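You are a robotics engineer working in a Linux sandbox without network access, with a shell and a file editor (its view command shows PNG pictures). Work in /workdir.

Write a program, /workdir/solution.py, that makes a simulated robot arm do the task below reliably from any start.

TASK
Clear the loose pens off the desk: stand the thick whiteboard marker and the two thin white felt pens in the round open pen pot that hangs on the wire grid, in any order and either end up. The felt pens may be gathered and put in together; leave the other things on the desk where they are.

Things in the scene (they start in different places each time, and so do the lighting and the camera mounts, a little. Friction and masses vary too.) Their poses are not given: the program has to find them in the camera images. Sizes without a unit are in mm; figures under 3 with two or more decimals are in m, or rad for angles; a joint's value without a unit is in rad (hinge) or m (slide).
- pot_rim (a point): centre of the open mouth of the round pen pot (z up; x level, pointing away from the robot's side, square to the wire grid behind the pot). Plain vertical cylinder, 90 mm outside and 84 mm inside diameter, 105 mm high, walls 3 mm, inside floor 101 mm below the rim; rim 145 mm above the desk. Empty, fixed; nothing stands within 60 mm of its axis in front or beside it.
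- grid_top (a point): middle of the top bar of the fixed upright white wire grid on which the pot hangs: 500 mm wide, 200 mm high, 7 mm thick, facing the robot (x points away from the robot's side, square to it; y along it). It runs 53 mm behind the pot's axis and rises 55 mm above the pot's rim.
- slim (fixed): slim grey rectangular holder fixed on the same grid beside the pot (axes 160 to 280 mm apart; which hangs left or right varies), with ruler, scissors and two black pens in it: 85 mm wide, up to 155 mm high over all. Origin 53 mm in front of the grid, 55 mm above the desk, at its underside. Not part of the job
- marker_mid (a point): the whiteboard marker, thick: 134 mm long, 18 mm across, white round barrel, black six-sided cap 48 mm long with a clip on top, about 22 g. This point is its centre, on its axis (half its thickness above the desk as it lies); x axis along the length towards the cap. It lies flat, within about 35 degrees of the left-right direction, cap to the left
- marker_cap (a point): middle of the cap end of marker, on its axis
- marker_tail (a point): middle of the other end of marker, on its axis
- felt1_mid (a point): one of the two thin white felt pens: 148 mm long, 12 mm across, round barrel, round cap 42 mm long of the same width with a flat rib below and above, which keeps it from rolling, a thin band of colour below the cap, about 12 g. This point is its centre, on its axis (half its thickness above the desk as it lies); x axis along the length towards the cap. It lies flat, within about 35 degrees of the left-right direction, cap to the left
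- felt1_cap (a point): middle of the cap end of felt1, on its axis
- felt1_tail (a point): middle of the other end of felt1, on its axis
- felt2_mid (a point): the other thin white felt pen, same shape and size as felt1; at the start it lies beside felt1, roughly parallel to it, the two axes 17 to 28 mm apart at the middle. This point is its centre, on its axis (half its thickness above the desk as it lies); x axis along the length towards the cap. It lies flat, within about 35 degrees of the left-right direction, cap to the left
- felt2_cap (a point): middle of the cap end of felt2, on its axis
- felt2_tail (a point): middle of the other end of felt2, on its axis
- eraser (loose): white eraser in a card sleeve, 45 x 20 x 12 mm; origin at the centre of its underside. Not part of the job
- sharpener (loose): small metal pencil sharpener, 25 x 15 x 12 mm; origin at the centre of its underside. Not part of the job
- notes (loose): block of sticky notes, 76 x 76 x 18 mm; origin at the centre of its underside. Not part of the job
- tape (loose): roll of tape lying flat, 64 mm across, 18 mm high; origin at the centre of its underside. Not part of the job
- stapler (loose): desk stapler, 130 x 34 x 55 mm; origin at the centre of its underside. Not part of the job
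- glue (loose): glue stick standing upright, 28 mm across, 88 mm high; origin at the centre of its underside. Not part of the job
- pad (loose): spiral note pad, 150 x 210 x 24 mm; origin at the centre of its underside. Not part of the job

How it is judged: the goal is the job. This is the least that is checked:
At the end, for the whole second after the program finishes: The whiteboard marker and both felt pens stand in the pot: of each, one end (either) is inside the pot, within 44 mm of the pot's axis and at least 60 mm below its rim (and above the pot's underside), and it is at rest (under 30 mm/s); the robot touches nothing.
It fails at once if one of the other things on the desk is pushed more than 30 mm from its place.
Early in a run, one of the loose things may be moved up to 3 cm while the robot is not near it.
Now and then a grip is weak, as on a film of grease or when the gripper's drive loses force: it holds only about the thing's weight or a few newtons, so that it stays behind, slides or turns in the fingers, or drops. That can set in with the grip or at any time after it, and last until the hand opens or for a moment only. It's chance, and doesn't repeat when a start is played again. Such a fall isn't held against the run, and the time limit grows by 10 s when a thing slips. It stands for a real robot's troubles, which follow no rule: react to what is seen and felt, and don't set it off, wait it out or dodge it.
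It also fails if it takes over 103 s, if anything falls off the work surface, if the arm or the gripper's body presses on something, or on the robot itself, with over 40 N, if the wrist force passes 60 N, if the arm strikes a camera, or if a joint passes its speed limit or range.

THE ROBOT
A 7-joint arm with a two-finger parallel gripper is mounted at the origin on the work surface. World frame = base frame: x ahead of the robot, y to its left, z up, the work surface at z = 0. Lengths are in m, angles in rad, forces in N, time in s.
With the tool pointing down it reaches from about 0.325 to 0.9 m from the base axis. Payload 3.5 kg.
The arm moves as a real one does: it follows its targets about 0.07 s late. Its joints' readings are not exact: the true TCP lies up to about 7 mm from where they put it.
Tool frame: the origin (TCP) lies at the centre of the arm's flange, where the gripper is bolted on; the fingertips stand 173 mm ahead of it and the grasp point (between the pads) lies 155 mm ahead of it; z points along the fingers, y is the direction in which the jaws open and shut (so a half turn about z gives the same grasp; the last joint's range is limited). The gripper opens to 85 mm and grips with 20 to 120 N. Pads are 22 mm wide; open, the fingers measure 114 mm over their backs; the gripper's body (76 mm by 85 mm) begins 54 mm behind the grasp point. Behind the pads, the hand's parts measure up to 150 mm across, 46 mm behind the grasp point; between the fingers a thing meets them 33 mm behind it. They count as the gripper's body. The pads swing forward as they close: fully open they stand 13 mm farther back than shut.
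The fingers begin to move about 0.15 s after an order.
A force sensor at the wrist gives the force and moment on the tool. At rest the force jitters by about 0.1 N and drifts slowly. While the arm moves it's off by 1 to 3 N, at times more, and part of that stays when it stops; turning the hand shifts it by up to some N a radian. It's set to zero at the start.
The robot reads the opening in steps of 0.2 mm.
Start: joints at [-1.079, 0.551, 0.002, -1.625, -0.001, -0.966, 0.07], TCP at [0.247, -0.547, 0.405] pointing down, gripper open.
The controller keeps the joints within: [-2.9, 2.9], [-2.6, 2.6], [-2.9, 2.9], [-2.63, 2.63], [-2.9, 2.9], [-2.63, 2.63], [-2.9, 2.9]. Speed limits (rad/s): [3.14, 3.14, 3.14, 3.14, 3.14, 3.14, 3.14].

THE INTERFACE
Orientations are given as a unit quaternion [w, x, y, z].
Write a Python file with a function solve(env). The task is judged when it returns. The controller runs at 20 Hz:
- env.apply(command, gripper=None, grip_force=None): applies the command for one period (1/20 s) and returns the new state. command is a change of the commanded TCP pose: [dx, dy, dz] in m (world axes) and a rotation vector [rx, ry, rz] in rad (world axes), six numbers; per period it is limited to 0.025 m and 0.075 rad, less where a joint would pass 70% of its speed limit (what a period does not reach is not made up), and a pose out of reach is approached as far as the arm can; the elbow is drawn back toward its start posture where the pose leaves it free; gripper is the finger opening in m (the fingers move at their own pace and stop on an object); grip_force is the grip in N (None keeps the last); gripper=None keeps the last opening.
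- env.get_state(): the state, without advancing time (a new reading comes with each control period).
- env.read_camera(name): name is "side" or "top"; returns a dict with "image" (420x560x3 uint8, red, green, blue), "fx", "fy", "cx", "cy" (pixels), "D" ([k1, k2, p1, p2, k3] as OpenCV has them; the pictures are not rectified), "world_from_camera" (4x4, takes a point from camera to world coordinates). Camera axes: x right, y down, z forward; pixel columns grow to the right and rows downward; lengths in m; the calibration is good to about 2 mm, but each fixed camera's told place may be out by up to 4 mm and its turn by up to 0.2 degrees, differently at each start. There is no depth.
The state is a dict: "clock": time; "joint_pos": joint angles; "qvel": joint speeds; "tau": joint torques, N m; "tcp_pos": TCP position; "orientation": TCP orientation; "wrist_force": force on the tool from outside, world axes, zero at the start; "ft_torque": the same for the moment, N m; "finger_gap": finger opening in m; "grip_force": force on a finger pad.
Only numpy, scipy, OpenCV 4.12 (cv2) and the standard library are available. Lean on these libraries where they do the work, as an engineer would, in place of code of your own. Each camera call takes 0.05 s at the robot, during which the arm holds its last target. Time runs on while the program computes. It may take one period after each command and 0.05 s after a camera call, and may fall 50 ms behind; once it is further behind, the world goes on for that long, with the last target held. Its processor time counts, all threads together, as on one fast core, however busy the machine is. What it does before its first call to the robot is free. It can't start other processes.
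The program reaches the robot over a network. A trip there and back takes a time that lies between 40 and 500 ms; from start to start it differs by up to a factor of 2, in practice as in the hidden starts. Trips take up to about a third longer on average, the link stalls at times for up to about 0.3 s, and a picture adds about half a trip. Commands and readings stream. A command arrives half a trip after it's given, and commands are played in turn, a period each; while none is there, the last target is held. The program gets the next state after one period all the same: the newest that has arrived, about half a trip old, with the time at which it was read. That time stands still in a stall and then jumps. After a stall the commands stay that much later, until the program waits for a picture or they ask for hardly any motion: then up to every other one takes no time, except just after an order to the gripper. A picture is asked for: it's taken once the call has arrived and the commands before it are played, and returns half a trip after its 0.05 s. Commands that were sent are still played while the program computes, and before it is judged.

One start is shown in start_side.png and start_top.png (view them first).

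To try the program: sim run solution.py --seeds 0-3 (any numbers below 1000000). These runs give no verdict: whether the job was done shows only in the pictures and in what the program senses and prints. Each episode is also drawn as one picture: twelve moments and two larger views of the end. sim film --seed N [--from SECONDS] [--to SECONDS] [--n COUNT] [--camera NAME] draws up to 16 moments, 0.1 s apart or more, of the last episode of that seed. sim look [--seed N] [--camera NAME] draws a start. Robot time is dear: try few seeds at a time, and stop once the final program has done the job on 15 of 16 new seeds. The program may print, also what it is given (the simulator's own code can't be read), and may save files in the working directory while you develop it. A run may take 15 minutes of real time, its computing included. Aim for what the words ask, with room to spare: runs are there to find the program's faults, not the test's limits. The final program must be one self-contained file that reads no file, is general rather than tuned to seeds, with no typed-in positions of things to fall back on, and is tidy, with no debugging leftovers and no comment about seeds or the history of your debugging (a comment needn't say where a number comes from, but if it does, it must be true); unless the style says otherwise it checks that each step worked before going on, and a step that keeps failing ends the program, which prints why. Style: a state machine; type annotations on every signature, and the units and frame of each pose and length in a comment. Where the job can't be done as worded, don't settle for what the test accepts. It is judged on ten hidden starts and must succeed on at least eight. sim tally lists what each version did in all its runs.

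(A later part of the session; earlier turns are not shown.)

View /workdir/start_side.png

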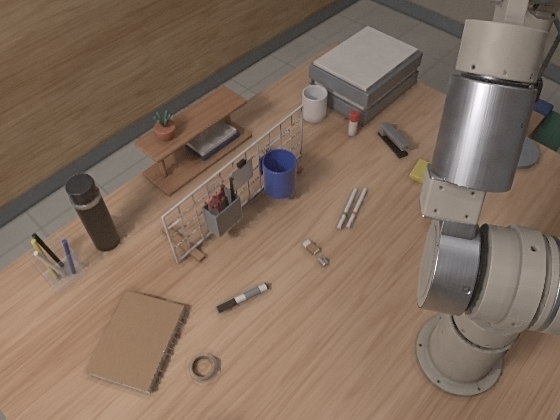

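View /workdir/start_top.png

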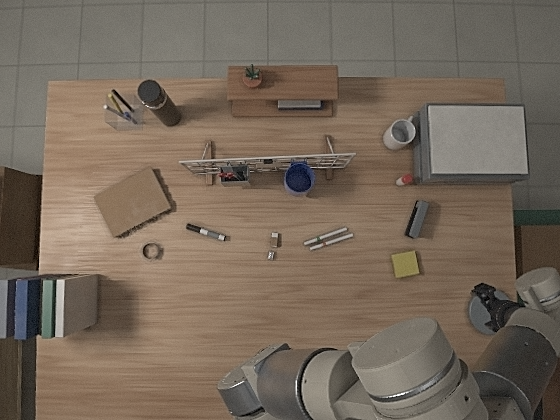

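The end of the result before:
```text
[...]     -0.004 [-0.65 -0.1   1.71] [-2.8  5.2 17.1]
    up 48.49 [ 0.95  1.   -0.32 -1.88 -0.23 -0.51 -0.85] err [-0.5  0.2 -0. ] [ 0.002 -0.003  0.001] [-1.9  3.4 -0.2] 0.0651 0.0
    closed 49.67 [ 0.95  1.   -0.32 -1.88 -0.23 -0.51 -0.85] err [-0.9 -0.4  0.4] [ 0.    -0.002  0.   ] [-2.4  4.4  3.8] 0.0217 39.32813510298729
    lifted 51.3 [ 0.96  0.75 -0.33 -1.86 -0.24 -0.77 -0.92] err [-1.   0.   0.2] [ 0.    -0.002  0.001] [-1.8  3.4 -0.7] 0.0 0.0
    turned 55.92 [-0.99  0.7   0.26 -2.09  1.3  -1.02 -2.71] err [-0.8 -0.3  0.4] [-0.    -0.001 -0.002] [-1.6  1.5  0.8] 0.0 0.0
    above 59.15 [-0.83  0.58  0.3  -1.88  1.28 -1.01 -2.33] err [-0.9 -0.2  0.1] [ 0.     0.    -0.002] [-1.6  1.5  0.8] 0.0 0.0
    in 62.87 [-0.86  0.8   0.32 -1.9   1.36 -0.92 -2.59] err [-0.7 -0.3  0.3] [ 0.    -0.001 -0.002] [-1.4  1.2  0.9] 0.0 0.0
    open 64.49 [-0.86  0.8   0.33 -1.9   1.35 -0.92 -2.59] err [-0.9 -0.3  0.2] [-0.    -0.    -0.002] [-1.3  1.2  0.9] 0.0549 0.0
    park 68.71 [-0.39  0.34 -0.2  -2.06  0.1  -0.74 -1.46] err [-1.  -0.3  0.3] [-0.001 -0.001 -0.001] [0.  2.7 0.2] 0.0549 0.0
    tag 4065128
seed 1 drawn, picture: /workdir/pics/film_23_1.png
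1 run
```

View /workdir/pics/film_23_1.png

```bash
cd /workdir; cp data/run_4065128.pkl data/probe1.pkl; cat > dev/pics.py <<'E'
import pickle,sys,cv2,numpy as np
log,pics=pickle.load(open(sys.argv[1],'rb'))
for n in('top','side'):
    ims=[]
    for p in pics:
        if p[0]==n:
            im=p[3]['image'].copy(); cv2.putText(im,'%d %.1f'%(len(ims),p[2]['clock']),(5,20),0,.7,(255,255,0),2); ims.append(im)
    while len(ims)%4: ims.append(0*ims[0])
    cv2.imwrite(f'pics/r_{n}.png',np.vstack([np.hstack(ims[i:i+4]) for i in range(0,len(ims),4)])[...,::-1])
E
python3 dev/pics.py data/probe1.pkl; python3 - <<'E'
import pickle,numpy as np
log,pics=pickle.load(open('/workdir/data/probe1.pkl','rb'))
for c,g,s in log:
    if 48.4<s['clock']<51.4: print(round(s['clock'],2),g,round(s['finger_gap'],4),round(s['grip_force'],1),s['wrist_force'].round(1),s['tcp_pos'][2].round(4))
E
```

View /workdir/pics/r_top.png

View /workdir/pics/r_side.png

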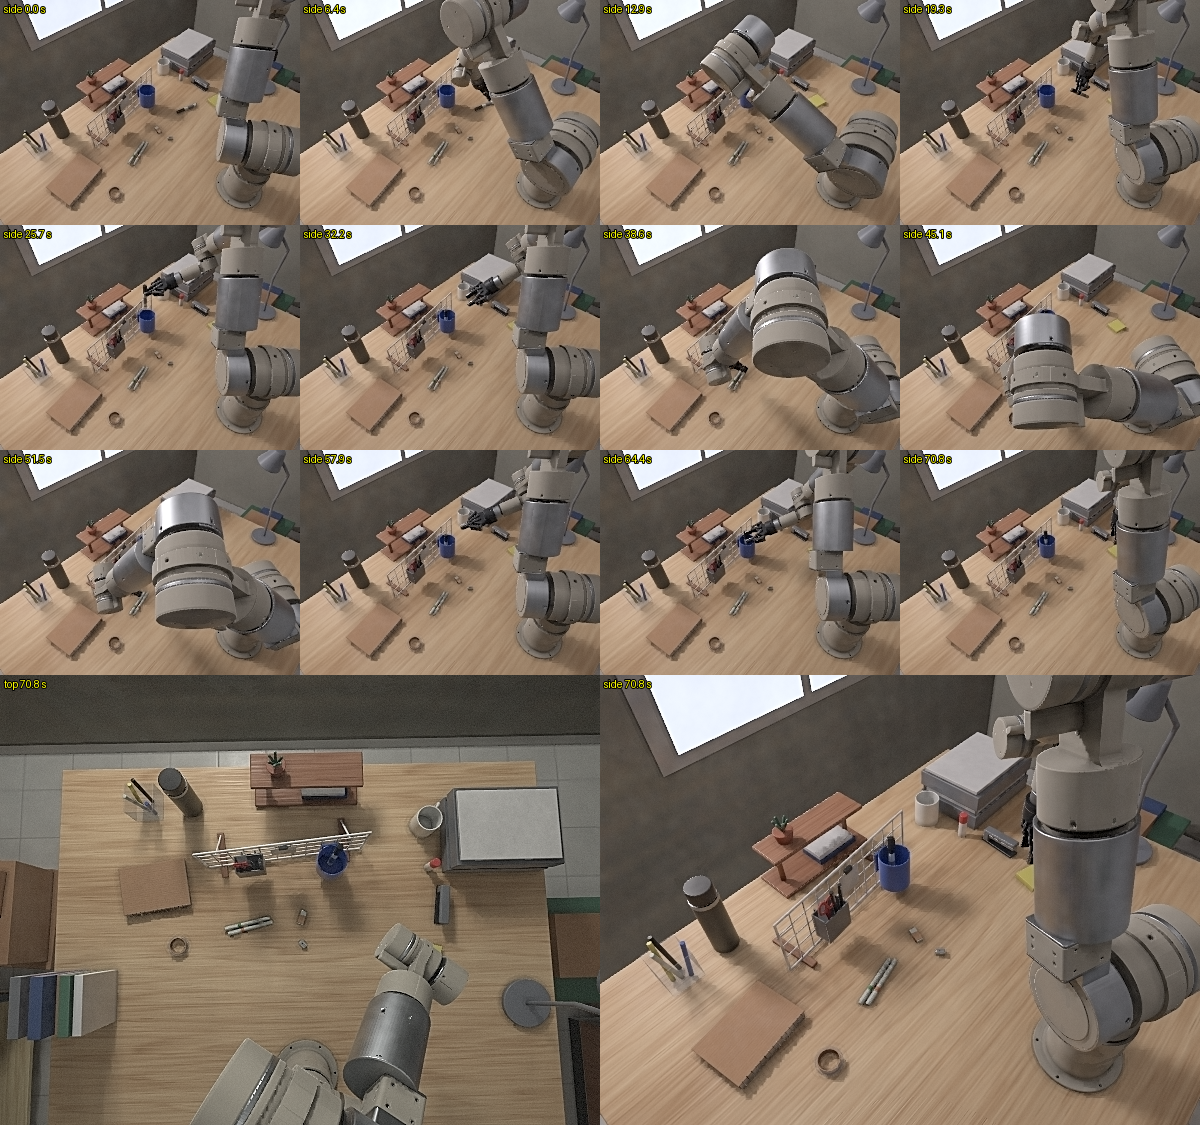

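```text
48.45 None 0.0651 0.0 [-1.9  3.3 -0.2] 0.16
48.49 None 0.0651 0.0 [-1.9  3.4 -0.2] 0.1614
48.54 0.0 0.0651 0.0 [-1.5  3.3 -0.2] 0.162
48.6 0.0 0.0651 0.0 [-1.7  3.1 -0.8] 0.1618
48.65 0.0 0.0651 0.0 [-1.9  3.2 -0.9] 0.1617
48.7 0.0 0.0651 0.0 [-1.7  3.3 -0.7] 0.1618
48.75 0.0 0.0651 0.0 [-1.6  3.4 -0.7] 0.1617
48.8 0.0 0.0651 0.0 [-1.7  3.3 -0.8] 0.1617
48.85 0.0 0.0651 0.0 [-1.6  3.3 -0.7] 0.1617
48.89 0.0 0.0603 0.0 [-1.7  3.2 -0.8] 0.1617
48.95 0.0 0.052 0.0 [-1.7  3.2 -0.8] 0.1616
49.0 0.0 0.0443 0.0 [-1.6  3.3 -0.7] 0.1616
49.04 0.0 0.038 0.2 [-1.6  3.  -0.5] 0.1616
49.1 0.0 0.0292 0.0 [-1.7  3.2 -0.6] 0.1616
49.15 0.0 0.0221 35.4 [-3.   5.7  6.3] 0.1617
49.19 0.0 0.0217 39.0 [-1.5  3.6  0.6] 0.1618
49.25 0.0 0.0217 39.2 [-2.1  4.2  2.5] 0.1618
49.3 0.0 0.0217 39.1 [-1.8  3.9  1.5] 0.1618
49.33 0.0 0.0217 39.2 [-1.9  4.3  2.2] 0.1618
49.4 0.0 0.0217 39.2 [-1.7  4.3  2.3] 0.1618
49.45 0.0 0.0217 39.2 [-1.9  4.2  2.6] 0.1618
49.48 0.0 0.0217 39.2 [-2.   4.3  2.7] 0.1618
49.54 0.0 0.0217 39.3 [-2.2  4.2  3.1] 0.1618
49.6 0.0 0.0217 39.3 [-2.3  4.4  3.4] 0.1618
49.62 0.0 0.0217 39.3 [-2.4  4.3  3.5] 0.1618
49.67 0.0 0.0217 39.3 [-2.4  4.4  3.8] 0.1618
49.75 None 0.0217 39.4 [-2.5  4.4  4.1] 0.1617
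49.79 None 0.0217 39.4 [-2.6  4.5  4.3] 0.1617
49.84 None 0.0217 39.4 [-2.5  4.5  4.5] 0.1617
49.9 None 0.0217 39.4 [-2.7  4.5  4.7] 0.1617
49.95 None 0.0217 39.4 [-2.6  4.4  4.2] 0.1617
49.99 None 0.0217 39.1 [-1.   3.5  0.1] 0.1618
50.05 None 0.0217 39.1 [-1.9  3.2 -1.8] 0.1629
50.09 None 0.0212 38.9 [-1.5  3.2 -1.7] 0.1653
50.15 None 0.0203 39.0 [-1.2  3.5 -1.4] 0.1705
50.2 None 0.0145 0.0 [-1.7  3.1 -1.2] 0.1762
50.24 None 0.0077 0.0 [-1.1  3.3 -1.4] 0.1817
50.29 None 0.0007 0.0 [-2.3  3.4 -0.8] 0.1889
50.35 None 0.0 0.0 [-1.7  3.2 -1.1] 0.1981
50.4 None 0.0 0.0 [-1.6  3.2  0. ] 0.2064
50.44 None 0.0 0.0 [-2.1  3.  -0.4] 0.2136
50.47 None 0.0 0.0 [-1.8  2.9 -0.3] 0.2179
50.54 None 0.0 0.0 [-1.6  3.2 -0.7] 0.2313
50.6 None 0.0 0.0 [-0.9  3.1 -0.7] 0.2418
50.65 None 0.0 0.0 [-1.5  3.7 -0.2] 0.2506
50.69 None 0.0 0.0 [-1.3  3.3 -0.7] 0.2577
50.74 None 0.0 0.0 [-1.6  2.7 -0.7] 0.2657
50.79 None 0.0 0.0 [-1.8  3.1 -0.3] 0.2732
50.84 None 0.0 0.0 [-1.7  3.1 -0.2] 0.2798
50.9 None 0.0 0.0 [-1.2  3.8  0.3] 0.2862
50.94 None 0.0 0.0 [-1.3  3.6 -0. ] 0.2899
50.99 None 0.0 0.0 [-1.9  3.4  0.1] 0.2935
51.04 None 0.0 0.0 [-1.9  3.1 -0.1] 0.2961
51.1 None 0.0 0.0 [-1.5  3.3 -0.2] 0.2976
51.13 None 0.0 0.0 [-1.5  3.4 -0.4] 0.2977
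51.2 None 0.0 0.0 [-1.8  3.6 -1.1] 0.297
51.23 None 0.0 0.0 [-1.9  3.4 -1.1] 0.297
51.3 None 0.0 0.0 [-1.8  3.4 -0.7] 0.297
```

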